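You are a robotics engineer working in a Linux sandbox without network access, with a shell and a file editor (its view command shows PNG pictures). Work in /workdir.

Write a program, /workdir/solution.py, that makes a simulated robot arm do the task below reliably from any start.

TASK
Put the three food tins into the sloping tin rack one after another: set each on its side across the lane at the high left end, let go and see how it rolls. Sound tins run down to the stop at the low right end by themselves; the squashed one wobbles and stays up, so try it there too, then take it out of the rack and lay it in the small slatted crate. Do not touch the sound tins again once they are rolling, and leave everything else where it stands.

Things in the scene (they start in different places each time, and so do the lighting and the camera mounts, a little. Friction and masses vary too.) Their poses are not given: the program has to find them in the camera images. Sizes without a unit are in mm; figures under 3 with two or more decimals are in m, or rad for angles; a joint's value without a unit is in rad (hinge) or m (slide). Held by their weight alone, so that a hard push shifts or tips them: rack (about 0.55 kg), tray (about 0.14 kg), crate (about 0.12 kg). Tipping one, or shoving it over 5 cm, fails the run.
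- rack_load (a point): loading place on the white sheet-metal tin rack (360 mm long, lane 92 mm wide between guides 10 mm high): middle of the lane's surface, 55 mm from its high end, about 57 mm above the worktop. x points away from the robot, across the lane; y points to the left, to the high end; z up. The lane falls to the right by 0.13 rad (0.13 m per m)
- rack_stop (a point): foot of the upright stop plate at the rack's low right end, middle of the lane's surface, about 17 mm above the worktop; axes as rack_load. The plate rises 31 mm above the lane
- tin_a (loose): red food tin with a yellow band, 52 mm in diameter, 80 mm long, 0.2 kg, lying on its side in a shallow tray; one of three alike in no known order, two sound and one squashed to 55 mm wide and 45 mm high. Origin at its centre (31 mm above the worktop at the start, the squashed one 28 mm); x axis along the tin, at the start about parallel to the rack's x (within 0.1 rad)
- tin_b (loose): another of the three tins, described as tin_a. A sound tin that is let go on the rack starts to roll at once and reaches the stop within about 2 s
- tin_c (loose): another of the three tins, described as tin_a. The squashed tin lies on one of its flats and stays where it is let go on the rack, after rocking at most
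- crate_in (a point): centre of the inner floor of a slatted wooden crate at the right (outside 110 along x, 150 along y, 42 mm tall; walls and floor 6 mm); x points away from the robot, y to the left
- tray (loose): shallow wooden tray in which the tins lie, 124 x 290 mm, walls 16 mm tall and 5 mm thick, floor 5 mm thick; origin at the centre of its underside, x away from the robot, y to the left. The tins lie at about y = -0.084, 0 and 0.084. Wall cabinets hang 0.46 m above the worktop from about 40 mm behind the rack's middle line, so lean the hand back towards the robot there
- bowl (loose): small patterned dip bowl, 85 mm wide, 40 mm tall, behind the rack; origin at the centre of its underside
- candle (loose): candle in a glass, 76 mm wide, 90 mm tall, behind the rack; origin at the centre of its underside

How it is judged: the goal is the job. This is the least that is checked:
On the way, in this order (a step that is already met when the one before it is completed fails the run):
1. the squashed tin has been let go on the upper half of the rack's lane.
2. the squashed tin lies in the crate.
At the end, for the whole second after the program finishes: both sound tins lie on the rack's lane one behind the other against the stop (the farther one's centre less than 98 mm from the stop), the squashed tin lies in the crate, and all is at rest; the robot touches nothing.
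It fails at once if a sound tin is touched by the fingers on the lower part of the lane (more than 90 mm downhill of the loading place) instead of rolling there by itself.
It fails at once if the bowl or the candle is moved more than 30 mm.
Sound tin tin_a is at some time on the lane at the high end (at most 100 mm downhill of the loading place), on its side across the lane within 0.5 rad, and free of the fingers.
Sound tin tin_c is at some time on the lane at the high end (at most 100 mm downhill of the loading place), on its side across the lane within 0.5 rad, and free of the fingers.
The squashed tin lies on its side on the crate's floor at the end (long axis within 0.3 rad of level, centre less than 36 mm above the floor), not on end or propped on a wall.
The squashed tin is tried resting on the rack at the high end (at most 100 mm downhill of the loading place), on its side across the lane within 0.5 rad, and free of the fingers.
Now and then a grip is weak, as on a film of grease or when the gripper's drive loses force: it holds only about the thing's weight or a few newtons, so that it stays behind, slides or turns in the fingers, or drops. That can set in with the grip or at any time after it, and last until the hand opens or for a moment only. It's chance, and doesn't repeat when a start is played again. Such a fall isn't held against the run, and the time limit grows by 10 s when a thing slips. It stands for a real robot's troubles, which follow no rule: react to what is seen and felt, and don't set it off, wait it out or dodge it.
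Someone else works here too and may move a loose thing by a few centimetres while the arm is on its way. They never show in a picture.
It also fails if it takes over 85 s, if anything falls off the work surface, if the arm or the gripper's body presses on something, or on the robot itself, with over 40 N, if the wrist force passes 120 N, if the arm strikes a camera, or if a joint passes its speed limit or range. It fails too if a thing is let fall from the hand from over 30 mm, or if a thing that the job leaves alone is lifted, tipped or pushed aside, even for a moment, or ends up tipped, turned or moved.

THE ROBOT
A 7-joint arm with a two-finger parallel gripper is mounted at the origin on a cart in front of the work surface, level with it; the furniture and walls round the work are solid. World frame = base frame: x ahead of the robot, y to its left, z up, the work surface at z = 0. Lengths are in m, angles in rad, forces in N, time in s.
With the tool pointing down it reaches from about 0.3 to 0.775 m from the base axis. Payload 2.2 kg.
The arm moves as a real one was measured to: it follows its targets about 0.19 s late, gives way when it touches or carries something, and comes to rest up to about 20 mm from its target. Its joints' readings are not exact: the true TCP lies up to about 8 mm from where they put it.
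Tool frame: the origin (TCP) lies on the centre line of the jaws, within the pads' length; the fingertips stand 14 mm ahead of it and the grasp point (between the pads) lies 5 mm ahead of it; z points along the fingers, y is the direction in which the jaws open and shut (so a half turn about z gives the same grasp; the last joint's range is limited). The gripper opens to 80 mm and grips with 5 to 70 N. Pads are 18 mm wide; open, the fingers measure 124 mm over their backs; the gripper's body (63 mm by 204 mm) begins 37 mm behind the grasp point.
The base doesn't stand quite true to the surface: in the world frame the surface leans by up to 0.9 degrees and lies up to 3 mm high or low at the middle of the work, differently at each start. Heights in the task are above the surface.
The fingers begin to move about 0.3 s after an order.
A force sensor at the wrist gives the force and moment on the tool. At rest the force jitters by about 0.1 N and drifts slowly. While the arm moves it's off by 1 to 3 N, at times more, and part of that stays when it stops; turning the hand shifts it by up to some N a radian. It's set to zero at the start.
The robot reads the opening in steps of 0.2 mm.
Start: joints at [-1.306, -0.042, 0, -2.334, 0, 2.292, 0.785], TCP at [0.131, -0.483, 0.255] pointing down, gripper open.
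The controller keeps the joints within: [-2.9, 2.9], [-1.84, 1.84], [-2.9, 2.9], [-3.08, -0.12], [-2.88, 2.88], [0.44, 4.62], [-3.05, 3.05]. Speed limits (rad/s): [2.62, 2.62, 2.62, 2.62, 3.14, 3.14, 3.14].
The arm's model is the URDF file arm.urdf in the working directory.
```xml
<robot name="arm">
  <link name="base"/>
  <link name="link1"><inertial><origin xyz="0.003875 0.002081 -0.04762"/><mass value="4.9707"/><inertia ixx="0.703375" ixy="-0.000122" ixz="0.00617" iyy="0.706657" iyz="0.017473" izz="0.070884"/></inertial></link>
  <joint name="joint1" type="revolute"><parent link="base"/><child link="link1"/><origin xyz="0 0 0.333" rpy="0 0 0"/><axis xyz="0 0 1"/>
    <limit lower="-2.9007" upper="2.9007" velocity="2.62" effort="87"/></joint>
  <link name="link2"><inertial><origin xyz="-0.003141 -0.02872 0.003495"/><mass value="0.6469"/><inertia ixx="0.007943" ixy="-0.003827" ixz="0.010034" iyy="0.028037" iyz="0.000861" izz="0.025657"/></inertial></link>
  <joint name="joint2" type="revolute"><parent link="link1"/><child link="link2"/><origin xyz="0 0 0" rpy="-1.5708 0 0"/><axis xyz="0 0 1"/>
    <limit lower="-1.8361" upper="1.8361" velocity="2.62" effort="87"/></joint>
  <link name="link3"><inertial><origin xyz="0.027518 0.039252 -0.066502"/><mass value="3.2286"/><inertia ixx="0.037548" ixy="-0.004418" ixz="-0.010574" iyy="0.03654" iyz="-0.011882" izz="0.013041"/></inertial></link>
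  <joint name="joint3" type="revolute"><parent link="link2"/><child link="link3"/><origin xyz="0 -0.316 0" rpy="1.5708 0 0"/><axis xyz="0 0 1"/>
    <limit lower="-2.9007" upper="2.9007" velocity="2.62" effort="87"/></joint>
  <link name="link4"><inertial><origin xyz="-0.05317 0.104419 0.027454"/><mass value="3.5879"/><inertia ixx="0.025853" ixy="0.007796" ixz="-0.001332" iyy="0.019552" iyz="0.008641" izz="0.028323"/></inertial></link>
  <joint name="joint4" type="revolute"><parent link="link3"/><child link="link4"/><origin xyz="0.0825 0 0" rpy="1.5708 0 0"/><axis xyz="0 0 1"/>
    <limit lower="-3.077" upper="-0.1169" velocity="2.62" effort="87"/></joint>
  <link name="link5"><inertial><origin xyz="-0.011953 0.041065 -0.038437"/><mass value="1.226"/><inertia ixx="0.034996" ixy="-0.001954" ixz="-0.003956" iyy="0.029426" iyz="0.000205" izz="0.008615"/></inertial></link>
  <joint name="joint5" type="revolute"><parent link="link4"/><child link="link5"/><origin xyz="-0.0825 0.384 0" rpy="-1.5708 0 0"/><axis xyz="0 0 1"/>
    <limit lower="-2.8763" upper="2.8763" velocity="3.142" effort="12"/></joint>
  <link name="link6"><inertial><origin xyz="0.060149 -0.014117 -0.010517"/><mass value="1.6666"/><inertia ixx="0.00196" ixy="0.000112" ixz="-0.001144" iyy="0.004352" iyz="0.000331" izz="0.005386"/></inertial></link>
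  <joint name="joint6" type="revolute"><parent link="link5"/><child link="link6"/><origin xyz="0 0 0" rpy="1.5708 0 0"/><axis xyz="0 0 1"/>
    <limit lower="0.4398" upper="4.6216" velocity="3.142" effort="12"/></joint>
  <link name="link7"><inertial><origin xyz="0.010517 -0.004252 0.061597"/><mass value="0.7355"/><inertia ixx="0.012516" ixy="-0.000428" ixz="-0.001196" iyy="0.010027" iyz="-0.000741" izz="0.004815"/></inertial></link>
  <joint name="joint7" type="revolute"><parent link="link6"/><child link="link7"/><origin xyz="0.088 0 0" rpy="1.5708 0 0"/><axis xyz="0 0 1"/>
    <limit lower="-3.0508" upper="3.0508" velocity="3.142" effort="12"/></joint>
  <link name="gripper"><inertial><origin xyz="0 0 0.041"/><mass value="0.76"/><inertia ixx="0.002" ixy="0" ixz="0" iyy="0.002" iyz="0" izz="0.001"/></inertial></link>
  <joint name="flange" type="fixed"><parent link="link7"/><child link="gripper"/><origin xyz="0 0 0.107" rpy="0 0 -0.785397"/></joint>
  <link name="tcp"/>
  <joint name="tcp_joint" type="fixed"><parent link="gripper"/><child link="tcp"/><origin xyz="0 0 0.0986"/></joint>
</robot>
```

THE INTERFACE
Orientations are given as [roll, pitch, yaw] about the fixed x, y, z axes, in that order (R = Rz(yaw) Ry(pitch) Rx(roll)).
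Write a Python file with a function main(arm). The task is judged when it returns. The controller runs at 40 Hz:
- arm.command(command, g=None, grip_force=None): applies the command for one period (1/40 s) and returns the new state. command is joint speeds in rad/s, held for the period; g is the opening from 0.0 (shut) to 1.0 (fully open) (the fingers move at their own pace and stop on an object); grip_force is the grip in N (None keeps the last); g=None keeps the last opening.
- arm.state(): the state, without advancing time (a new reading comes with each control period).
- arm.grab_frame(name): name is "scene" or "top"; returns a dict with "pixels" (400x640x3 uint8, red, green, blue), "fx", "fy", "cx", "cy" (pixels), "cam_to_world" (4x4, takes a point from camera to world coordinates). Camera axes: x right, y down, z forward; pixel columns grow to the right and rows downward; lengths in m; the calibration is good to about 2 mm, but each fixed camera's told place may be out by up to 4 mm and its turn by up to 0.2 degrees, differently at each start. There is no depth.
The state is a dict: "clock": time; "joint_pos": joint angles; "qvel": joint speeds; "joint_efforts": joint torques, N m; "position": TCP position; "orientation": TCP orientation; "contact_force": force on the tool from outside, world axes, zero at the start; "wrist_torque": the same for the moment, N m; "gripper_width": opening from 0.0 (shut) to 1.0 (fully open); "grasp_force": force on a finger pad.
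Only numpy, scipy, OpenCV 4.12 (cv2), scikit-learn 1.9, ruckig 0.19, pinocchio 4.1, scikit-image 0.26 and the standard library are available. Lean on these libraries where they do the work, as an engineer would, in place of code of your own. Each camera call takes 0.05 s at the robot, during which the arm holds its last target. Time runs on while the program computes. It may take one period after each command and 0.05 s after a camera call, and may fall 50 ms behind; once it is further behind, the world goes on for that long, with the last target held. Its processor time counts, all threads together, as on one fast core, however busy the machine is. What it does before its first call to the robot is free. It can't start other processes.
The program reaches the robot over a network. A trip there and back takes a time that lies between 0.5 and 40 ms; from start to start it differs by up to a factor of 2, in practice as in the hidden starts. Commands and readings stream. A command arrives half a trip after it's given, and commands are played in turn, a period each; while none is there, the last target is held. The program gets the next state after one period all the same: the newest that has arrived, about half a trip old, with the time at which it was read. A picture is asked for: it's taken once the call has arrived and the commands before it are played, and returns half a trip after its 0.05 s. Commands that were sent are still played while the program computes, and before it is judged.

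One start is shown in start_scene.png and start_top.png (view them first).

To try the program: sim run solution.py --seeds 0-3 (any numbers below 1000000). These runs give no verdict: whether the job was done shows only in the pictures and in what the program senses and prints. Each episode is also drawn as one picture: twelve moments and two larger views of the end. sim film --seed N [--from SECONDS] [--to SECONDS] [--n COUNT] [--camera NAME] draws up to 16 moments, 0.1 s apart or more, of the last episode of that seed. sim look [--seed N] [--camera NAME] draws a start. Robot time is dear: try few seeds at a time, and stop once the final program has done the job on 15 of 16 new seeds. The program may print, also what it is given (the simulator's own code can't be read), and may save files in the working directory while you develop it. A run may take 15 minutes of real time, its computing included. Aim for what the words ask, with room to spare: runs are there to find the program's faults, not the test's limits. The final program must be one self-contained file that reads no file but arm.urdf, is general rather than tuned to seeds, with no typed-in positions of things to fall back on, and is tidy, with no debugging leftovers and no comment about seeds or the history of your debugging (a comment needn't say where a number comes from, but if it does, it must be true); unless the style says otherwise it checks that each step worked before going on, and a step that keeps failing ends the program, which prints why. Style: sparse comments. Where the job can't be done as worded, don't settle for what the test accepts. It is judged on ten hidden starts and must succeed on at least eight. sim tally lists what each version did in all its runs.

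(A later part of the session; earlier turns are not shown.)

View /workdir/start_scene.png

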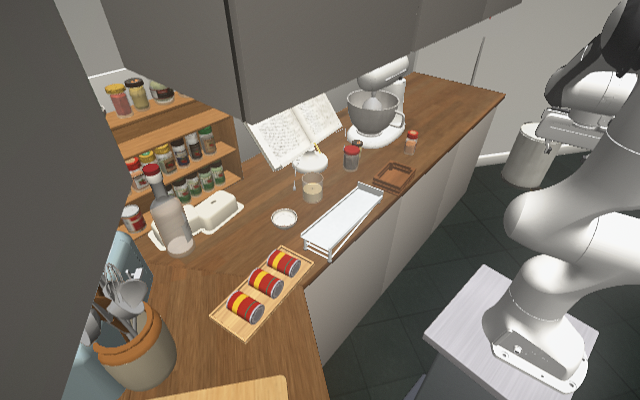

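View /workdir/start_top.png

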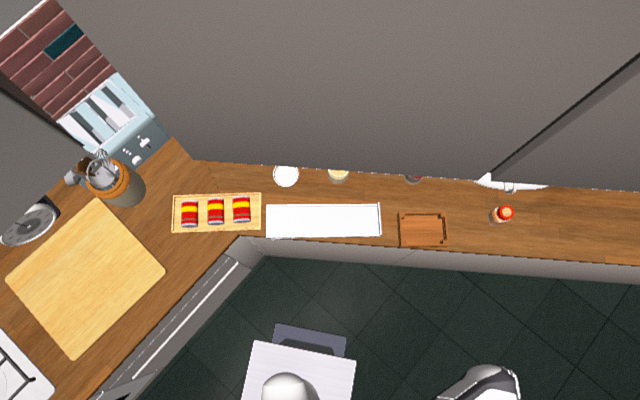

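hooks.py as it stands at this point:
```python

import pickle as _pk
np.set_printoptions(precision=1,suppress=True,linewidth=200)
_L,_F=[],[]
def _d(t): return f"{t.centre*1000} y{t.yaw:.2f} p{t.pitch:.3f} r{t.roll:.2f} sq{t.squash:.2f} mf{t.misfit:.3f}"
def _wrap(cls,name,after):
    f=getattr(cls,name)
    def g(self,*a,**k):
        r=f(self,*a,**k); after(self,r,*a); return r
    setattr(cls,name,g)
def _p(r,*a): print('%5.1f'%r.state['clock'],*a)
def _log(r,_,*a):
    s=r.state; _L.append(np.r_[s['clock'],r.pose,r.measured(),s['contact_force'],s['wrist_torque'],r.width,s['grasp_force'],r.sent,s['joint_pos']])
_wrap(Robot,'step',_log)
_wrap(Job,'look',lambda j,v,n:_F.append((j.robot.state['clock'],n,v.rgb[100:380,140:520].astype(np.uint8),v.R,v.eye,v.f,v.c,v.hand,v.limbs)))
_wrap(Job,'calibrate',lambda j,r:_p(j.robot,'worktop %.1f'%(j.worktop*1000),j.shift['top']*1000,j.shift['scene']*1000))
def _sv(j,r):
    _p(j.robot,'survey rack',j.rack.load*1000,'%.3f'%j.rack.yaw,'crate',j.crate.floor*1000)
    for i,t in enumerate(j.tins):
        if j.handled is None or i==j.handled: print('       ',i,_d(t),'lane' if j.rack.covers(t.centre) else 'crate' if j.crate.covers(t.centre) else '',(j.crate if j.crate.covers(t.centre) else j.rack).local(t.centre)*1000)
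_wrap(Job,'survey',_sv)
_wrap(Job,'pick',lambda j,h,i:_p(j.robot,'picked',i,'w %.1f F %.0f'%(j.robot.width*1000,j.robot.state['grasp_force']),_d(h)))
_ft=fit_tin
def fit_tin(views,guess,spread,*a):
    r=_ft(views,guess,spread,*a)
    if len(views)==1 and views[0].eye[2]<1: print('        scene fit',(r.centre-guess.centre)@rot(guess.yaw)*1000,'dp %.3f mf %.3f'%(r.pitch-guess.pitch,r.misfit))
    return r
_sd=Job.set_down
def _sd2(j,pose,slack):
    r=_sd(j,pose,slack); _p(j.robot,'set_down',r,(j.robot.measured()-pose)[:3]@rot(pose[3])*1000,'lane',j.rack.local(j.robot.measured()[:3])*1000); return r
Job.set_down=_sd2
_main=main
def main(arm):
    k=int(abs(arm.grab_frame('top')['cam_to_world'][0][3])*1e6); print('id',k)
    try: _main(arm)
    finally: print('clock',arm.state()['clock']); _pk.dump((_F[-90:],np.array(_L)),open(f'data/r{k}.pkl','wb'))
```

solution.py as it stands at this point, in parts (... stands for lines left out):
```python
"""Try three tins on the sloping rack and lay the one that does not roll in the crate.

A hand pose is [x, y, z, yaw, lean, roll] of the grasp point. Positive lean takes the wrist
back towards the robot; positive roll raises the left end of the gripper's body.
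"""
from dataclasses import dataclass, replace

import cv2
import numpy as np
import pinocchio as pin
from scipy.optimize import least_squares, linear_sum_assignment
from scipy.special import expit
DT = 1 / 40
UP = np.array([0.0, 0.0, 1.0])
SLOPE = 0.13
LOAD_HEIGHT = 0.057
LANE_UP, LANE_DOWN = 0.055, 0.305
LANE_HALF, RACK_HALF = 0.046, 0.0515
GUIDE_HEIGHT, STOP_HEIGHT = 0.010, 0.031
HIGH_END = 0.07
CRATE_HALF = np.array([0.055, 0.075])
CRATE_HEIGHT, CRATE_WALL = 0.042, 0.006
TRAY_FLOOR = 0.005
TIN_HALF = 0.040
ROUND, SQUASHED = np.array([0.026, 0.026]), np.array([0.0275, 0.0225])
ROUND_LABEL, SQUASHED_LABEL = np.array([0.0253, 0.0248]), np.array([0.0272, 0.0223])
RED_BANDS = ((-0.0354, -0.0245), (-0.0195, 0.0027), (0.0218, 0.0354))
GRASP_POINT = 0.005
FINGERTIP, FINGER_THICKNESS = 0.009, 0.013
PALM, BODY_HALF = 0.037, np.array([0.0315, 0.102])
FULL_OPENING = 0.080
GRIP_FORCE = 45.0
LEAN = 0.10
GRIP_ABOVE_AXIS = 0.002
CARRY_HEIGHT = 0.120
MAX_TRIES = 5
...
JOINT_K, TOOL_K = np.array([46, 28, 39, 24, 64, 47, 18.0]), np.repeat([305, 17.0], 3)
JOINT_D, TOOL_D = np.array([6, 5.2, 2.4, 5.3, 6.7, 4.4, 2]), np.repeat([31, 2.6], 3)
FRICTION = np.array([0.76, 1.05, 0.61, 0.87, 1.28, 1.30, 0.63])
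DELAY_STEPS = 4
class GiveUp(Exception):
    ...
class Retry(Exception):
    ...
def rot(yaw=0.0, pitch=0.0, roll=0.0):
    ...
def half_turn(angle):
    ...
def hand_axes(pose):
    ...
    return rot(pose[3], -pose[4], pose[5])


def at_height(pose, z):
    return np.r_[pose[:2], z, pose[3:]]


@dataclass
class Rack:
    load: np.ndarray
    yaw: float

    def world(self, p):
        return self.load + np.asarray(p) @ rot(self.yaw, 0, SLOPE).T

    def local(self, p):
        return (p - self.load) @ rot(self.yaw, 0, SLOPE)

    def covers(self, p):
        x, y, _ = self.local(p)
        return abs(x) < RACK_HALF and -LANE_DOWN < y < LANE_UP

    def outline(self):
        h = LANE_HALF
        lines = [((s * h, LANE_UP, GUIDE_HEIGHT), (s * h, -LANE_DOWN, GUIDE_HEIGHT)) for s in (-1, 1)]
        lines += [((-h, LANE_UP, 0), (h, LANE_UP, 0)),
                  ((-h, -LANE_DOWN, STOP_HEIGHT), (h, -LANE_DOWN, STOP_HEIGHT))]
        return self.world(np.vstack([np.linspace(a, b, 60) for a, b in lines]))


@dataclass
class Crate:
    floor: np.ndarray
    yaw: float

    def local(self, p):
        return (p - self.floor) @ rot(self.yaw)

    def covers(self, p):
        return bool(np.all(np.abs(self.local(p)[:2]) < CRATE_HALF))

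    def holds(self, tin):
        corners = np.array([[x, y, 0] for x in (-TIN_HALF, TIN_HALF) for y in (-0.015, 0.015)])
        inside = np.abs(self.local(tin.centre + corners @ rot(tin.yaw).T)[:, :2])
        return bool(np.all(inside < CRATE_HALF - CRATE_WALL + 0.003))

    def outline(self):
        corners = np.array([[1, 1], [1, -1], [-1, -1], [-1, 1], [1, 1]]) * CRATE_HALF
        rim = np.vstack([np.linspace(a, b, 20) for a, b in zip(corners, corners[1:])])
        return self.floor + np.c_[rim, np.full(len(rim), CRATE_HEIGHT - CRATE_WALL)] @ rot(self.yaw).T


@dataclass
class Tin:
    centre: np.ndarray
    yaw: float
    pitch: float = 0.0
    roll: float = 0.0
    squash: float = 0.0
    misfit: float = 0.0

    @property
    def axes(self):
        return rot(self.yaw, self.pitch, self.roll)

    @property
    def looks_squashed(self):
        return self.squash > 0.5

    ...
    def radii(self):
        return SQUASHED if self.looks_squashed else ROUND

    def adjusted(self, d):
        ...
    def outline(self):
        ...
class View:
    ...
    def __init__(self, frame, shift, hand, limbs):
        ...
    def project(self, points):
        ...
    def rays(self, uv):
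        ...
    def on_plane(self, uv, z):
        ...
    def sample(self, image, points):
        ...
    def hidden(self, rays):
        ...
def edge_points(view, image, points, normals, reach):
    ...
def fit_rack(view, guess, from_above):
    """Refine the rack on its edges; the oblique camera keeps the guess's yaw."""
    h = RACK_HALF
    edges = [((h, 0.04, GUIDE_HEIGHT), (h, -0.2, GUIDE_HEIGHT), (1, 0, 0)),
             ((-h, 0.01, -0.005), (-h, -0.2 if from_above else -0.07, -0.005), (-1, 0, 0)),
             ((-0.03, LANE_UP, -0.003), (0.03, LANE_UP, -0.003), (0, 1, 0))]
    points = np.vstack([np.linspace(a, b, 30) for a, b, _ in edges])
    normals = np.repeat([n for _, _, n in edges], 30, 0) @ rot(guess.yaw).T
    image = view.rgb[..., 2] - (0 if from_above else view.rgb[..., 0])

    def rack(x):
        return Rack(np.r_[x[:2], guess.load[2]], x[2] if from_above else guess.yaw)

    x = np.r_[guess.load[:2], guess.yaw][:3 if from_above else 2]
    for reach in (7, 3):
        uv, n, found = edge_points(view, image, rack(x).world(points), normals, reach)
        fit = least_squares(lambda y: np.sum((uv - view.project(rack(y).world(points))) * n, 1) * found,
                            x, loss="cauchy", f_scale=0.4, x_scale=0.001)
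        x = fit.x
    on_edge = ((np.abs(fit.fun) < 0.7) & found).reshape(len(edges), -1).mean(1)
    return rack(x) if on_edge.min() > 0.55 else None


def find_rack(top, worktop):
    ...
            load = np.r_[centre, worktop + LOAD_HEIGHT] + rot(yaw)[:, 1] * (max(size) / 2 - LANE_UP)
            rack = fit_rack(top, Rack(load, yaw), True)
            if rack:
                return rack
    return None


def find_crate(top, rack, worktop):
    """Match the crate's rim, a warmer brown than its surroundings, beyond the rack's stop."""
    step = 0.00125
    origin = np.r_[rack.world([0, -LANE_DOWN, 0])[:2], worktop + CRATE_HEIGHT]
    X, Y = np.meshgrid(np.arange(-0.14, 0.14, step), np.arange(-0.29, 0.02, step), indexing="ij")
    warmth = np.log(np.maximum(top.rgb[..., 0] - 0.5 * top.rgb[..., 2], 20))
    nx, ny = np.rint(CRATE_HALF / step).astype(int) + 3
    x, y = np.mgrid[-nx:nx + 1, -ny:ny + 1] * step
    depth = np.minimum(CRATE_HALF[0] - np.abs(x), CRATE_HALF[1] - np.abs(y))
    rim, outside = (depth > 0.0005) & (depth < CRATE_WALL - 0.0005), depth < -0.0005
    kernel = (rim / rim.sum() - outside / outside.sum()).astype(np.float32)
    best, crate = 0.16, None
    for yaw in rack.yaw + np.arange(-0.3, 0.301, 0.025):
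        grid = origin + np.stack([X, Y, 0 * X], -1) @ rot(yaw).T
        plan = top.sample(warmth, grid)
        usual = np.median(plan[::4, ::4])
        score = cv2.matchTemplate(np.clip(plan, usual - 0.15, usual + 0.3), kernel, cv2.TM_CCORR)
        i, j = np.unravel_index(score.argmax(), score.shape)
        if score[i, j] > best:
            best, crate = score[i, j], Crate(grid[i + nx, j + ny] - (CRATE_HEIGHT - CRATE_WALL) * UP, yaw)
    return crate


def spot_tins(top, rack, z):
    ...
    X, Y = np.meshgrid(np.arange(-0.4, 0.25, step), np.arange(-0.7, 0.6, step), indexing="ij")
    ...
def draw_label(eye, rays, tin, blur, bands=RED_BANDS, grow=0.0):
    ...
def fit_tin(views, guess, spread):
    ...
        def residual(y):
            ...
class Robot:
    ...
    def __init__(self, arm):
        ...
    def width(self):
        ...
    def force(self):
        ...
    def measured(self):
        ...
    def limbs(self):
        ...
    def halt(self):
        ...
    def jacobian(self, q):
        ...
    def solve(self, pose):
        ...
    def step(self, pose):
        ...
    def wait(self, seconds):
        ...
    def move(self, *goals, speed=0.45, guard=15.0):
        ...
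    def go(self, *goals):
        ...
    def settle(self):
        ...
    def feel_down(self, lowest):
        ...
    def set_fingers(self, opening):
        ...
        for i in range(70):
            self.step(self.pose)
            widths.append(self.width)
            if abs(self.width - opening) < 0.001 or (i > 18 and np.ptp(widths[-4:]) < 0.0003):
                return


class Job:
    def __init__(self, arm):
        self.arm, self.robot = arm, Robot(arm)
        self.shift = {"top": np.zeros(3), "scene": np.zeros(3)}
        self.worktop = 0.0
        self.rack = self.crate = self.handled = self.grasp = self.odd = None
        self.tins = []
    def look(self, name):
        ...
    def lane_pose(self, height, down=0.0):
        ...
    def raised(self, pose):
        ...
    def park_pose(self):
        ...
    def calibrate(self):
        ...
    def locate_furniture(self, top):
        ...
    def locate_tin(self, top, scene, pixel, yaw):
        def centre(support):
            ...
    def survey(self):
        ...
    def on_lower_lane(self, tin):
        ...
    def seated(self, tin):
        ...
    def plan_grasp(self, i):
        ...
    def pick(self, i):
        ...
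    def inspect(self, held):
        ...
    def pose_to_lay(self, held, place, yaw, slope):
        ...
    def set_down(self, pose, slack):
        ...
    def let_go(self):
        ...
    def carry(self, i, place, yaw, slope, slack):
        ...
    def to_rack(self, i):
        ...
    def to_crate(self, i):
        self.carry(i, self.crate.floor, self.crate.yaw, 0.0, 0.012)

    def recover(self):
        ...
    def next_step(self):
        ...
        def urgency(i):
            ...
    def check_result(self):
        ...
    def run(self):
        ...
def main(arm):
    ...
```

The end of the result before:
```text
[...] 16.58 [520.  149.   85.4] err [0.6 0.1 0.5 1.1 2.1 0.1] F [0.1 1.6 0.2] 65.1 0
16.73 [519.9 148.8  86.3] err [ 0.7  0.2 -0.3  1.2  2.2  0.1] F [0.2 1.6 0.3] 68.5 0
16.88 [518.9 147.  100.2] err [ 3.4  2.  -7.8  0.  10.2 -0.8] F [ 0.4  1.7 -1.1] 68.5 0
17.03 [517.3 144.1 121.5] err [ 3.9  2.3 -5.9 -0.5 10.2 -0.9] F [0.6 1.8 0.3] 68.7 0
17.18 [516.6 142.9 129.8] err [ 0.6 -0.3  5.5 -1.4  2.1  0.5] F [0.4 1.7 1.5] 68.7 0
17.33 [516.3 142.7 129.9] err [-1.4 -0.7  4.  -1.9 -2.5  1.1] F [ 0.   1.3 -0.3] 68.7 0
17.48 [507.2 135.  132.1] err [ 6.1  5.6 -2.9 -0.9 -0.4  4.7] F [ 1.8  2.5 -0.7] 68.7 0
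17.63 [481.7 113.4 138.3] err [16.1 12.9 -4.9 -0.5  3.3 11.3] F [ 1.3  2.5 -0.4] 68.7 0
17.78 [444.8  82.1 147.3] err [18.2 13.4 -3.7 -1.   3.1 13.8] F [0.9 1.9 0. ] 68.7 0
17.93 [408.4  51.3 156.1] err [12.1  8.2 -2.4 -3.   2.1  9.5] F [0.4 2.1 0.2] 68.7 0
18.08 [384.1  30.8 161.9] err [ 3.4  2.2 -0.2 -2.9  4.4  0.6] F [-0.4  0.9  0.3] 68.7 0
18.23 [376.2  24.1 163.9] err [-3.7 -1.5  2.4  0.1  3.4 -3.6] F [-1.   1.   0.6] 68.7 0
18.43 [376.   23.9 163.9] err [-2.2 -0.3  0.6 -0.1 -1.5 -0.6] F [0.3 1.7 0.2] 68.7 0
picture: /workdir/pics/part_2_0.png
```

```bash
cd /workdir; python3 - <<'E'
s=open('solution.py').read()
def R(a,b):
    global s
    assert s.count(a)==1,(a,s.count(a)); s=s.replace(a,b)
def B(a,b,new):
    global s
    i=s.index(a); j=s.index(b,i); s=s[:i]+new+s[j:]
R('''        uv, n, found = edge_points(view, image, rack(x).world(points), normals, reach)
''','''        uv, n, found = edge_points(view, image, rack(x).world(points), normals, reach)
        visible = ~view.hidden(view.rays(uv))
        found &= visible
''')
R('''    on_edge = ((np.abs(fit.fun) < 0.7) & found).reshape(len(edges), -1).mean(1)
    return rack(x) if on_edge.min() > 0.55 else None
''','''    far, near, end = ((np.abs(fit.fun) < 0.7) & found).reshape(len(edges), -1).sum(1)
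    agree = far + near + end > 0.6 * visible.sum()
    return rack(x) if agree and far + near > 15 and end > 10 else None
''')
R("def find_crate(top, rack, worktop):","def find_crate(view, rack, worktop, yaws):")
R("top.rgb[..., 0] - 0.5 * top.rgb[..., 2]","view.rgb[..., 0] - 0.5 * view.rgb[..., 2]")
R("best, crate = 0.16, None\n    for yaw in rack.yaw + np.arange(-0.3, 0.301, 0.025):","best, crate = 0.12, None\n    for yaw in yaws:")
R("top.sample(warmth, grid)","view.sample(warmth, grid)")
R('''@dataclass
class Rack:
    load: np.ndarray
    yaw: float
''','''@dataclass
class Rack:
    place: np.ndarray
    yaw: float
    slope = SLOPE
    slack = 0.0065
''')
R('''    floor: np.ndarray
    yaw: float
''','''    place: np.ndarray
    yaw: float
    slope = 0.0
    slack = 0.012
''')
R("class Rack:\n",'class Rack:\n    """place is the loading place; slack is how far above it a tin may still be on the lane."""\n')
R("class Crate:\n",'class Crate:\n    """place is the middle of the inner floor."""\n')
s=s.replace(".load",".place").replace("self.floor","self.place").replace("crate.floor","crate.place")
B("class Job:","def main(",'''class Job:
    def __init__(self, arm):
        self.arm, self.robot = arm, Robot(arm)
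        self.shift = {"top": np.zeros(3), "scene": np.zeros(3)}
        self.worktop = 0.0
        self.rack = self.crate = self.crate_parallax = self.over_tray = None
        self.tins, self.felt_squash = [], {}
        self.handled = self.grasp = self.stayer = None

    def look(self, name):
        return View(self.arm.grab_frame(name), self.shift[name], self.robot.measured(), self.robot.limbs())

    def raised(self, pose):
        return at_height(pose, max(pose[2], self.worktop + CARRY_HEIGHT))

    def over_rack(self):
        return self.raised(np.r_[self.rack.place, self.rack.yaw, LEAN, SLOPE])

    def park_pose(self):
        """In front of the rack, out of both cameras' way."""
        return np.r_[self.rack.world([-0.17, -0.09, 0])[:2], self.worktop + 0.16, self.rack.yaw, LEAN, 0]

    def locate_rack_and_crate(self, top):
        self.rack = (self.rack and fit_rack(top, self.rack, True)) or find_rack(top, self.worktop)
        if self.rack is None:
            raise GiveUp("the rack is not to be seen")
        yaws = self.rack.yaw + np.arange(-0.3, 0.301, 0.025)
        self.crate = find_crate(top, self.rack, self.worktop, yaws) or self.crate
        if self.crate is None:
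            raise GiveUp("the crate is not to be seen")

    def rack_unmoved(self, scene):
        seen = fit_rack(scene, self.rack, False)
        return seen is not None and np.linalg.norm(seen.place - self.rack.place) < 0.004

    def crate_offset(self, scene):
        seen = find_crate(scene, self.rack, self.worktop, [self.crate.yaw])
        return self.crate.local(seen.place) if seen else np.full(3, np.nan)

    def crate_unmoved(self, scene):
        return np.all(np.abs(self.crate_offset(scene) - self.crate_parallax)[:2] < [0.005, 0.009])

    def align_cameras(self):
        """Shift both cameras so that they agree on the loading place."""
        self.locate_rack_and_crate(self.look("top"))
        from_side = fit_rack(self.look("scene"), self.rack, False)
        if from_side is None:
            raise GiveUp("the two cameras do not agree on the rack")
        half = (from_side.place - self.rack.place) / 2
        self.shift = {"top": half, "scene": -half}
        self.rack.place += half
        self.crate.place += half
        self.crate_parallax = self.crate_offset(self.look("scene"))

    def feel_lane(self):
        """Touch the lane with shut fingers to learn its height as the arm reads it."""
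        robot = self.robot
        robot.opening = 0.0
        for _ in range(MAX_TRIES):
            # Behind the lane's middle the rack stands firm even with a front foot off the worktop.
            touch = np.r_[self.rack.world([0.02, -0.13, FINGERTIP * (1 + LEAN)]), self.rack.yaw, LEAN, SLOPE]
            robot.go(at_height(self.park_pose(), 0.2), self.raised(touch), at_height(touch, touch[2] + 0.024))
            robot.settle()
            if self.rack_unmoved(self.look("scene")):
                height = robot.feel_down(touch[2] - 0.02)
                if height is not None:
                    break
            print("the rack is no longer where it was seen")
            robot.go(self.raised(robot.pose), self.park_pose())
            self.locate_rack_and_crate(self.look("top"))
        else:
            raise GiveUp("the lane could not be felt")
        robot.opening = FULL_OPENING
        self.worktop = height - touch[2]
        for point in (self.rack.place, self.crate.place, *self.shift.values()):
            point[2] += self.worktop

    def locate_tin(self, top, scene, pixel, yaw, squash):
        """Fit a spotted tin; its squash is estimated as well when given as None."""
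        def centre(support):
            return top.on_plane(pixel[None], support + 0.046)[0] - 0.022 * UP

        free = float(squash is None)
        tin = Tin(centre(self.worktop + TRAY_FLOOR), yaw, squash=0.4 if free else squash)
        if self.rack.covers(tin.centre):
            lane = self.rack.world(self.rack.local(tin.centre) * [1, 1, 0])[2]
            tin = replace(tin, centre=centre(lane), roll=SLOPE * np.cos(yaw - self.rack.yaw))
        tin = fit_tin([top], tin, [0.01, 0.01, 0, 0.2, 0, 0.3 * free])
        if self.crate.covers(tin.centre) or self.on_lower_lane(tin):
            return tin
        spread = [0.01, 0.01, 0.01, 0.2, 0.15, 0.7 * free]
        best = fit_tin([top, scene], tin, spread)
        sight = (top.eye - tin.centre) / (top.eye - tin.centre)[2]
        for rise in (0.015, 0.03, 0.045):
            if best.misfit > 0.08:
                other = fit_tin([top, scene], replace(tin, centre=tin.centre + rise * sight), spread)
                best = min(best, other, key=lambda t: t.misfit)
        return best if abs(best.pitch) > 0.06 else replace(best, pitch=0.0)

    def survey(self):
        """Stand back, wait until the tins are still, and find everything."""
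        robot = self.robot
        robot.go(self.raised(robot.pose), self.park_pose())
        top = self.look("top")
        for _ in range(20):
            robot.wait(0.2)
            before, top = top, self.look("top")
            if np.count_nonzero(cv2.blur(np.abs(top.red - before.red), (2, 2)) > 0.4) < 8:
                break
        scene = self.look("scene")
        self.locate_rack_and_crate(top)
        spots = spot_tins(top, self.rack, self.worktop + 0.06)
        if len(spots) < 3:
            raise Retry(f"only {len(spots)} of the tins can be seen")
        if self.tins:
            cost = [[np.sum((top.project(tin.centre) - pixel) ** 2) * (i != self.handled) for pixel, _ in spots]
                    for i, tin in enumerate(self.tins)]
            spots = [spots[j] for j in linear_sum_assignment(cost)[1]]
        self.tins = [self.locate_tin(top, scene, *spot, self.felt_squash.get(i)) for i, spot in enumerate(spots)]
        if self.over_tray is None:
            self.over_tray = self.raised(np.r_[np.mean([t.centre for t in self.tins], 0), self.rack.yaw, LEAN, 0])

    def on_lower_lane(self, tin):
        return self.rack.covers(tin.centre) and self.rack.local(tin.centre)[1] < -HIGH_END

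    def seated(self, tin):
        """Whether the tin lies across the lane, down between the guides, at the high end."""
        x, y, z = self.rack.local(tin.centre)
        return (abs(x) < 0.013 and -HIGH_END < y < LANE_UP and z < tin.radii[1] + 0.004
                and abs(half_turn(tin.yaw - self.rack.yaw)) < 0.3)

    def plan_grasp(self, i):
        """The hand's pose for tin i, the room under the gripper's body, and the gap beside the tin."""
        tin = self.tins[i]
        others = np.vstack([t.outline() for j, t in enumerate(self.tins) if j != i])
        obstacles = np.vstack([others, self.rack.outline(), self.crate.outline()])
        yaw = self.rack.yaw + half_turn(tin.yaw - self.rack.yaw)
        sense = np.cos(yaw - tin.yaw)
        lean = np.clip(LEAN - sense * tin.pitch, -0.1, 0.45)
        options = []
        for roll in np.arange(-0.24, 0.241, 0.02):
            for rise in (GRIP_ABOVE_AXIS, GRIP_ABOVE_AXIS + 0.002):
                pose = np.r_[tin.centre + rise * UP, yaw, lean, sense * tin.roll + roll]
                p = (obstacles - pose[:3]) @ hand_axes(pose)
                under = np.all(np.abs(p[:, :2]) < BODY_HALF + 0.006, 1)
                room = PALM - p[under, 2].max(initial=0)
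                options.append((min(room, 0.008) - 0.01 * abs(roll) - 0.5 * rise, room, pose))
        _, room, pose = max(options, key=lambda option: option[0])
        p = (others - tin.centre) @ rot(yaw)
        return pose, room, np.abs(p[np.abs(p[:, 0]) < 0.02, 1]).min(initial=1) - tin.radii[0]

    def pick(self, i):
        """Grip tin i; return it as it lies in the hand's axes."""
        robot, tin = self.robot, self.tins[i]
        pose, _, gap = self.plan_grasp(i)
        if self.on_lower_lane(tin) and gap < 0.028:
            raise GiveUp("the squashed tin cannot be gripped without touching a sound one")
        spare = np.clip((gap - FINGER_THICKNESS) / 2, 0.005, 0.012)
        robot.opening = 2 * (tin.radii[0] + spare)
        robot.go(at_height(pose, max(pose[2] + 0.06, self.worktop + CARRY_HEIGHT) + 0.01))
        if not self.on_lower_lane(tin) and not self.crate.covers(tin.centre):
            again = fit_tin([self.look("scene")], tin, [0.01, 0.01, 0, 0.1, 0, 0])
            if np.linalg.norm(again.centre - tin.centre) > 0.004 or again.misfit > tin.misfit + 0.25:
                raise Retry("the tin is no longer where it was seen")
        self.handled, self.grasp = i, pose
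        if not (robot.move(at_height(pose, pose[2] + 0.035), guard=8) and robot.move(pose, speed=0.09, guard=6)):
            raise Retry("the hand met something above the tin")
        robot.settle()
        robot.set_fingers(0.0)
        if not 0.04 < robot.width < 0.06 or robot.state["grasp_force"] < 0.5 * GRIP_FORCE:
            raise Retry("the grip did not take")
        robot.held_width = robot.width
        self.felt_squash.setdefault(i, float(robot.width > ROUND[0] + SQUASHED[0] - 0.0007))
        hand = robot.measured()
        axes = hand_axes(hand)
        roll, pitch, yaw = pin.rpy.matrixToRpy(axes.T @ tin.axes)
        return replace(tin, centre=(tin.centre - hand[:3]) @ axes * [1, 0, 1],
                       yaw=yaw - half_turn(yaw), pitch=pitch, roll=roll, squash=self.felt_squash[i])

    def inspect(self, scene, held):
        """Correct the tin's place in the hand from the end of it that the oblique camera sees."""
        axes = hand_axes(scene.hand)
        roll, pitch, yaw = pin.rpy.matrixToRpy(axes @ held.axes)
        guess = replace(held, centre=scene.hand[:3] + axes @ held.centre, yaw=yaw, pitch=pitch, roll=roll)
        seen = fit_tin([scene], guess, [0.01, 0.004, 0.0012, 0, 0, 0])
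        if seen.misfit > 0.11:
            starts = [guess.adjusted(np.array([along, 0, 0, 0, pitch, 0]))
                      for along in (-0.012, 0, 0.012) for pitch in (-0.2, 0.2)]
            fits = [fit_tin([scene], start, [0.01, 0.004, 0.002, 0, 0.2, 0]) for start in starts]
            best = min(fits, key=lambda t: t.misfit)
            if best.misfit < 0.6 * seen.misfit:
                seen = best
        if seen.misfit > 0.2:
            raise Retry("the tin does not lie in the hand as it was gripped")
        _, pitch, _ = pin.rpy.matrixToRpy(axes.T @ seen.axes)
        return replace(held, centre=(seen.centre - scene.hand[:3]) @ axes * [1, 0, 1], pitch=pitch)

    def set_down(self, pose, slack):
        """Lower the tin until it bears; return False if that is more than slack too high."""
        robot = self.robot
        if not robot.move(at_height(pose, pose[2] + slack + 0.008), speed=0.12, guard=5):
            return False
        robot.settle()
        touch = robot.feel_down(pose[2] - slack - 0.01)
        if touch is None:
            raise Retry("nothing bears the tin where it should be set down")
        return touch < pose[2] + slack

    def let_go(self):
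        robot = self.robot
        robot.set_fingers(robot.width + 0.014)
        robot.go(np.r_[robot.pose[:3] + 0.045 * hand_axes(robot.pose)[:, 2], robot.pose[3:]])

    def carry(self, i, goal):
        """Lay tin i on the "rack" or in the "crate"."""
        robot = self.robot
        held = self.pick(i)
        robot.go(self.raised(at_height(robot.pose, robot.pose[2] + 0.03)), self.over_rack())
        robot.settle()
        held = self.inspect(self.look("scene"), held)
        unmoved, aside = ((self.rack_unmoved, self.over_tray) if goal == "rack"
                          else (self.crate_unmoved, self.over_rack()))
        sidesteps, confirmed = [0.0, 0.8, -0.8], False
        for _ in range(MAX_TRIES):
            site = getattr(self, goal)
            pose = pose_to_lay(held, site, sidesteps[0] * site.slack)
            robot.go(self.raised(pose))
            if not confirmed and not unmoved(self.look("scene")):
                print(f"the {goal} seems to have moved")
                robot.go(aside)
                self.locate_rack_and_crate(self.look("top"))
                confirmed = np.linalg.norm(getattr(self, goal).place - site.place) < 0.003
                continue
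            if self.set_down(pose, site.slack):
                return self.let_go()
            robot.go(self.raised(robot.pose))
            sidesteps.pop(0)
            if not sidesteps:
                break
        raise Retry(f"the tin finds no clear landing in the {goal}")

    def recover(self):
        """Put back a tin that is still held, and open the hand."""
        robot = self.robot
        if robot.held_width:
            try:
                robot.go(self.raised(robot.pose), self.raised(self.grasp))
                self.set_down(self.grasp, 0.015)
                self.let_go()
            except Retry as trouble:
                if robot.held_width:
                    raise GiveUp(f"the tin cannot be put back: {trouble}")
        if robot.opening == 0:
            robot.set_fingers(2 * SQUASHED[0] + 0.012)

    def next_step(self):
        """Choose (tin, goal) from what was last seen; None when no tin is left to move."""
        if self.stayer is None and self.felt_squash.get(self.handled) and self.seated(self.tins[self.handled]):
            print("this tin stays at the high end: it is the squashed one")
            self.stayer = self.handled
        if self.stayer is not None and not self.crate.holds(self.tins[self.stayer]):
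            return self.stayer, "crate"
        waiting = [i for i, tin in enumerate(self.tins)
                   if i != self.stayer and (self.felt_squash.get(i) or not self.on_lower_lane(tin))]

        def urgency(i):
            # The likely squashed tin goes early, while no sound tin lies under its way to the crate.
            tin = self.tins[i]
            return self.rack.covers(tin.centre), min(self.plan_grasp(i)[1], 0.006), tin.squashed, -tin.centre[1]

        return (max(waiting, key=urgency), "rack") if waiting else None

    def check_result(self):
        if self.stayer is None:
            raise GiveUp("no tin stayed at the high end")
        for i, tin in enumerate(self.tins):
            if i != self.stayer and self.rack.local(tin.centre)[1] > 0.095 - LANE_DOWN:
                raise GiveUp("a sound tin stopped short on the lane, where it may not be touched")

    def run(self):
        self.align_cameras()
        self.feel_lane()
        tries = Counter()
        while True:
            step = "survey"
            try:
                self.survey()
                step = self.next_step()
                if step is None:
                    return self.check_result()
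                if tries[step] >= MAX_TRIES:
                    raise GiveUp(f"a tin could not be laid in the {step[1]} in {MAX_TRIES} tries")
                self.carry(*step)
            except Retry as trouble:
                if tries["survey"] >= MAX_TRIES:
                    raise
                print("trying again:", trouble)
                self.recover()
            tries[step] += 1


''')
R("class Job:",'''def pose_to_lay(held, site, sidestep):
    """The hand's pose that lays the held tin at the site's place, moved along the tin by sidestep."""
    sense = np.cos(held.yaw)
    pose = np.r_[0, 0, 0, site.yaw, np.clip(sense * held.pitch, -0.1, 0.45), site.slope - sense * held.roll]
    centre = site.place + rot(site.yaw, 0, site.slope) @ [sidestep, 0, held.radii[1]]
    pose[:3] = centre - hand_axes(pose) @ held.centre
    return pose


class Job:''')
s=s.replace("looks_squashed","squashed")
R("self.squash > 0.5","self.squash > 0.35")
R("from dataclasses","from collections import Counter\nfrom dataclasses")
open('solution.py','w').write(s)
h=open('hooks.py').read()
h=h.replace("'calibrate'","'feel_lane'").replace(".load",".place").replace(".floor",".place")
h=h.replace("_main=main","""_fr=fit_rack
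def fit_rack(v,g,above):
    r=_fr(v,g,above)
    if not above: print('        rack check',r and (r.place-g.place)@rot(g.yaw)*1000)
    return r
_wrap(Job,'crate_offset',lambda j,r,s:print('        crate offset',r*1000))
_main=main""")
open('hooks.py','w').write(h)
E
cat solution.py hooks.py > dev.py; sim run dev.py --seeds 1-3
```

```text
seed 1: ran (56.69 s, 0.67 s of it while the program computed)
  peaks (forces smoothed over 0.04 s; joint_speed as a share of its limit): {'wrist_N': 5.11, 'joint_speed': 0.52}
  printed:
    id 320660
            rack check [ 2.  -5.4  0. ]
            crate offset [1.2 5.  0. ]
            rack check [ 0.2 -0.1  0. ]
      5.4 worktop 4.3 [ 1.6 -2.4  4.3] [-1.6  2.4  4.3]
      7.1 survey rack [518.8 152.1  61.3] 0.249 crate [ 580.7 -310.5   10.3]
            0 [535.4 290.4  33.2] y0.42 p0.000 r0.00 sq-0.64 mf0.038  [ 50.1 125.2 -44.7]
            1 [504.  451.7  32.2] y0.28 p0.000 r0.00 sq0.81 mf0.036  [ 59.4 287.7 -66.9]
            2 [513.7 368.7  34.2] y0.32 p0.000 r0.00 sq-0.43 mf0.039  [ 48.4 205.9 -54.2]
            scene fit [ 0.6 -0.1  0. ] dp 0.000 mf 0.032
     11.8 picked 1 w 54.6 F 45 [-1.  -0.  -2.6] y-0.00 p0.102 r0.02 sq1.00 mf0.036
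            scene fit [ 1.5  2.9 -0.3] dp 0.000 mf 0.064
            rack check [0.4 0.2 0. ]
     16.7 set_down True [ 1.  -0.2 -1.2] lane [ 0.3 -0.3 24.7]
     19.1 survey rack [518.8 152.2  61.3] 0.249 crate [ 580.7 -310.5   10.3]
            1 [519.3 152.   83. ] y0.25 p0.000 r0.13 sq1.00 mf0.046 lane [ 0.5  2.5 21.6]
    this tin stays at the high end: it is the squashed one
            scene fit [1.1 0.2 0. ] dp 0.000 mf 0.057
     22.9 picked 1 w 54.4 F 45 [-1.3 -0.  -2.9] y0.00 p0.102 r-0.00 sq1.00 mf0.046
            scene fit [ 3.1  2.8 -0.3] dp 0.000 mf 0.079
            crate offset [1.2 6.2 0. ]
     29.1 set_down True [ 0.7 -0.9 -1.3] lane [ -55.5 -463.9   34.3]
     32.5 survey rack [518.8 152.2  61.3] 0.249 crate [ 580.7 -310.5   10.3]
            1 [ 578.8 -305.8   33.3] y0.20 p0.000 r0.00 sq1.00 mf0.053 crate [-0.8  5.  23. ]
            scene fit [ 0.6 -0.1  0. ] dp 0.000 mf 0.050
     36.8 picked 2 w 51.0 F 45 [-1.  -0.  -2.4] y-0.00 p0.101 r-0.00 sq0.00 mf0.037
            scene fit [ 1.2  2.  -0.3] dp 0.000 mf 0.071
            rack check [0.4 0.2 0. ]
     41.3 set_down True [ 1.1 -0.2 -2.1] lane [ 0.7 -0.5 26.9]
     43.8 survey rack [521.1 140.8  61.3] 0.252 crate [ 580.8 -310.9   10.3]
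            2 [ 592.3 -126.7   49.4] y0.25 p0.000 r0.13 sq0.00 mf0.065 lane [   2.1 -276.    24.1]
            scene fit [ 0.7 -0.4  0. ] dp 0.000 mf 0.023
     48.0 picked 0 w 51.2 F 45 [-0.4  0.  -1.9] y0.00 p0.098 r0.18 sq0.00 mf0.039
            scene fit [ 0.8  1.2 -0.2] dp 0.000 mf 0.064
            rack check [0.6 0.4 0. ]
     52.8 set_down True [ 1.3 -0.3 -2.3] lane [ 0.8 -0.2 26. ]
     55.2 survey rack [522.1 134.6  61.3] 0.255 crate [ 581.6 -310.9   10.3]
            0 [583.6 -84.3  56. ] y0.24 p0.000 r0.13 sq0.00 mf0.090 lane [   4.3 -226.1   24.3]
    done: two tins at the stop, the squashed one in the crate
    clock 55.3917
seed 2: ran (82.47 s, 0.79 s of it while the program computed)
  peaks (forces smoothed over 0.04 s; joint_speed as a share of its limit): {'wrist_N': 5.32, 'joint_speed': 0.51}; upsets: ['rack was moved 19 mm at 2.8 s']
  printed:
    id 284993
            rack check [-7.2  5.7  0. ]
            crate offset [ 0.  11.2  0. ]
            rack check [ 14.7 -12.5   0. ]
    the rack is no longer where it was seen
            rack check [ 0.2 -0.2  0. ]
      9.2 worktop 2.5 [-4.1  2.1  2.5] [ 4.1 -2.1  2.5]
     10.9 survey rack [539.5 114.   59.5] 0.201 crate [ 582.8 -293.3    8.5]
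            0 [494.8 465.1  36.9] y0.26 p0.000 r0.00 sq0.83 mf0.025  [ 26.2 347.1 -68.2]
            1 [530.7 303.   36.6] y0.36 p0.000 r0.00 sq-0.43 mf0.027  [ 29.1 182.4 -47. ]
            2 [521.8 386.6  37.8] y0.35 p0.000 r0.00 sq-0.28 mf0.026  [ 37.1 265.6 -56.6]
            scene fit [ 0.3 -0.1  0. ] dp 0.000 mf 0.022
     15.7 picked 0 w 54.4 F 45 [-1.2 -0.  -2.8] y0.00 p0.102 r-0.00 sq1.00 mf0.025
            scene fit [ 2.2  7.3 -0.7] dp 0.000 mf 0.108
            rack check [ 0.2 -0.3  0. ]
     20.1 set_down False [ 1.  -0.3  6.6] lane [-0.3  0.5 33.5]
            rack check [ 0.2 -0.3  0. ]
     22.6 set_down False [ 1.  -0.7  6.5] lane [ 4.8  0.1 33.5]
            rack check [ 0.2 -0.3  0. ]
     24.9 set_down False [ 0.7 -0.2 10.4] lane [-5.8  1.1 37.3]
    trying again: the tin finds no clear landing in the rack
     29.7 set_down True [0.9 0.7 6.7] lane [ 27.1 349.  -59.7]
     33.4 survey rack [539.5 114.   59.5] 0.201 crate [ 582.8 -293.3    8.5]
            0 [494.5 467.6  37.2] y0.24 p0.000 r0.00 sq1.00 mf0.026  [ 26.6 349.6 -68.3]
            scene fit [ 0.4 -0.1  0. ] dp 0.000 mf 0.024
     38.3 picked 0 w 54.4 F 45 [-1.2 -0.  -2.9] y0.00 p0.102 r-0.00 sq1.00 mf0.026
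            scene fit [ 1.5  7.2 -0.6] dp 0.000 mf 0.093
            rack check [ 0.2 -0.3  0. ]
     43.0 set_down True [ 1.  -0.   1.3] lane [ 0.4  0.1 28.3]
     45.4 survey rack [539.5 114.   59.5] 0.201 crate [ 582.9 -293.3    8.5]
            0 [540.  116.2  83.1] y0.18 p0.000 r0.13 sq1.00 mf0.030 lane [ 0.9  5.1 23.1]
    this tin stays at the high end: it is the squashed one
            scene fit [0.3 0.2 0. ] dp 0.000 mf 0.057
     49.1 picked 0 w 54.4 F 45 [-1.3  0.  -3. ] y0.00 p0.102 r-0.00 sq1.00 mf0.030
            scene fit [ 3.7  4.6 -0.5] dp 0.000 mf 0.102
            crate offset [ 0.  12.5  0. ]
     55.2 set_down True [ 0.6 -0.7 -4.4] lane [ -41.  -408.7   24.5]
     58.4 survey rack [539.6 114.   59.5] 0.201 crate [ 582.8 -293.3    8.5]
            0 [ 579.5 -287.2   31.5] y0.15 p0.000 r0.00 sq1.00 mf0.022 crate [-2.2  6.6 23. ]
            scene fit [ 0.1 -0.1  0. ] dp 0.000 mf 0.048
     62.6 picked 1 w 51.0 F 45 [-0.4 -0.  -2.2] y0.00 p0.100 r-0.00 sq0.00 mf0.027
            scene fit [ 0.8  4.7 -0.6] dp 0.000 mf 0.092
            rack check [ 0.1 -0.3  0. ]
     66.8 set_down True [ 1.  -0.4 -0.1] lane [ 0.4 -0.4 29.3]
     69.2 survey rack [541.  106.7  59.5] 0.200 crate [ 582.4 -293.2    8.5]
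            1 [ 597.6 -163.7   47.7] y0.21 p0.000 r0.13 sq0.00 mf0.028 lane [   1.8 -275.5   24.1]
            scene fit [ 0.1 -0.2  0. ] dp 0.000 mf 0.034
     73.8 picked 2 w 51.0 F 45 [-1.6 -0.  -3. ] y0.00 p0.103 r-0.00 sq0.00 mf0.026
            scene fit [ 1.1  5.7 -0.6] dp 0.000 mf 0.095
            rack check [-0.1  0.4  0. ]
     78.5 set_down True [ 1.  -0.4 -0.4] lane [ 1.1 -0.5 30.2]
     81.0 survey rack [542.2 101.2  59.5] 0.201 crate [ 583.3 -293.7    8.5]
            2 [ 584.7 -120.8   54.1] y0.20 p0.000 r0.13 sq0.00 mf0.059 lane [  -2.7 -224.9   23.9]
    done: two tins at the stop, the squashed one in the crate
    clock 81.1667
seed 3: ran (60.73 s, 0.68 s of it while the program computed)
  peaks (forces smoothed over 0.04 s; joint_speed as a share of its limit): {'wrist_N': 6.16, 'joint_speed': 0.54}; upsets: ['rack was moved 25 mm at 2.0 s']
  printed:
    id 283923
            rack check [1.5 4.3 0. ]
            crate offset [0. 0. 0.]
            rack check [-7.4 23.2  0. ]
    the rack is no longer where it was seen
            rack check [-0.1 -0.4  0. ]
      9.3 worktop -0.4 [ 0.2  2.3 -0.4] [-0.2 -2.3 -0.4]
     11.0 survey rack [504.9 136.2  56.6] 0.234 crate [ 579.7 -313.5    5.6]
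            0 [492.  451.6  29. ] y0.30 p0.000 r0.00 sq0.84 mf0.026  [ 60.5 303.7 -67.6]
            1 [538.1 286.8  30.8] y0.42 p0.000 r0.00 sq-0.46 mf0.026  [ 67.2 134.4 -43.6]
            2 [516.3 368.6  31.6] y0.30 p0.000 r0.00 sq-0.32 mf0.026  [ 64.9 218.4 -53.8]
            scene fit [-0.1  0.   0. ] dp 0.000 mf 0.029
     15.8 picked 0 w 54.4 F 45 [-1.2 -0.  -2.8] y-0.00 p0.102 r0.02 sq1.00 mf0.026
            scene fit [ 1.4 -0.2 -0.1] dp 0.000 mf 0.096
            rack check [-0.1 -0.5  0. ]
     20.8 set_down True [ 0.5 -0.  -1.2] lane [ 0.1 -0.1 24.3]
     23.2 survey rack [496.9 135.7  56.6] 0.252 crate [ 579.8 -313.3    5.6]
            0 [491.7 130.8  74.9] y0.24 p-0.116 r0.13 sq1.00 mf0.028 lane [-6.2 -1.1 18.6]
    this tin stays at the high end: it is the squashed one
            scene fit [0.3 0.3 0. ] dp 0.000 mf 0.022
     26.9 picked 0 w 54.4 F 45 [-0.9  0.  -2.3] y0.00 p0.101 r-0.00 sq1.00 mf0.028
            scene fit [ 0.5  1.2 -0.1] dp 0.000 mf 0.079
            crate offset [0.  1.2 0. ]
     33.1 set_down True [ 0.5 -0.7  1. ] lane [ -30.9 -455.6   34.6]
     36.6 survey rack [504.6 136.1  56.6] 0.234 crate [ 579.6 -313.5    5.6]
            0 [ 581.4 -311.3   28.6] y0.17 p0.000 r0.00 sq1.00 mf0.026 crate [ 2.1  1.9 23. ]
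            scene fit [-0.2  0.   0. ] dp 0.000 mf 0.044
     41.0 picked 2 w 51.0 F 45 [-1.6 -0.  -2.9] y-0.00 p0.103 r-0.00 sq0.00 mf0.027
            scene fit [ 1.1 -0.6 -0. ] dp 0.000 mf 0.095
            rack check [-0.1 -0.5  0. ]
     45.4 set_down True [ 0.4 -0.2 -1.6] lane [ 0.6 -0.4 27.4]
     47.9 survey rack [506.7 131.9  56.6] 0.234 crate [ 579.6 -313.1    5.6]
            2 [ 574.6 -135.8   44.9] y0.23 p0.000 r0.13 sq0.00 mf0.031 lane [   3.9 -275.3   24.1]
            scene fit [ 0. -0.  0.] dp 0.000 mf 0.036
     52.2 picked 1 w 51.2 F 45 [-0.3  0.  -1.9] y0.00 p0.098 r0.18 sq0.00 mf0.027
            scene fit [ 0.7 -1.2  0.1] dp 0.000 mf 0.086
            rack check [ 0.  -0.4  0. ]
     56.8 set_down True [ 0.1 -0.1 -1.8] lane [-0.4 -0.  26. ]
     59.3 survey rack [507.4 129.2  56.6] 0.234 crate [ 579.7 -313.4    5.6]
            1 [562.8 -91.8  51.3] y0.21 p0.000 r0.13 sq0.00 mf0.063 lane [   2.6 -226.6   24.2]
    done: two tins at the stop, the squashed one in the crate
    clock 59.4333
seed 1 drawn, picture: /workdir/pics/film_20_1.png
seed 2 drawn, picture: /workdir/pics/film_20_2.png
seed 3 drawn, picture: /workdir/pics/film_20_3.png
3 run
```

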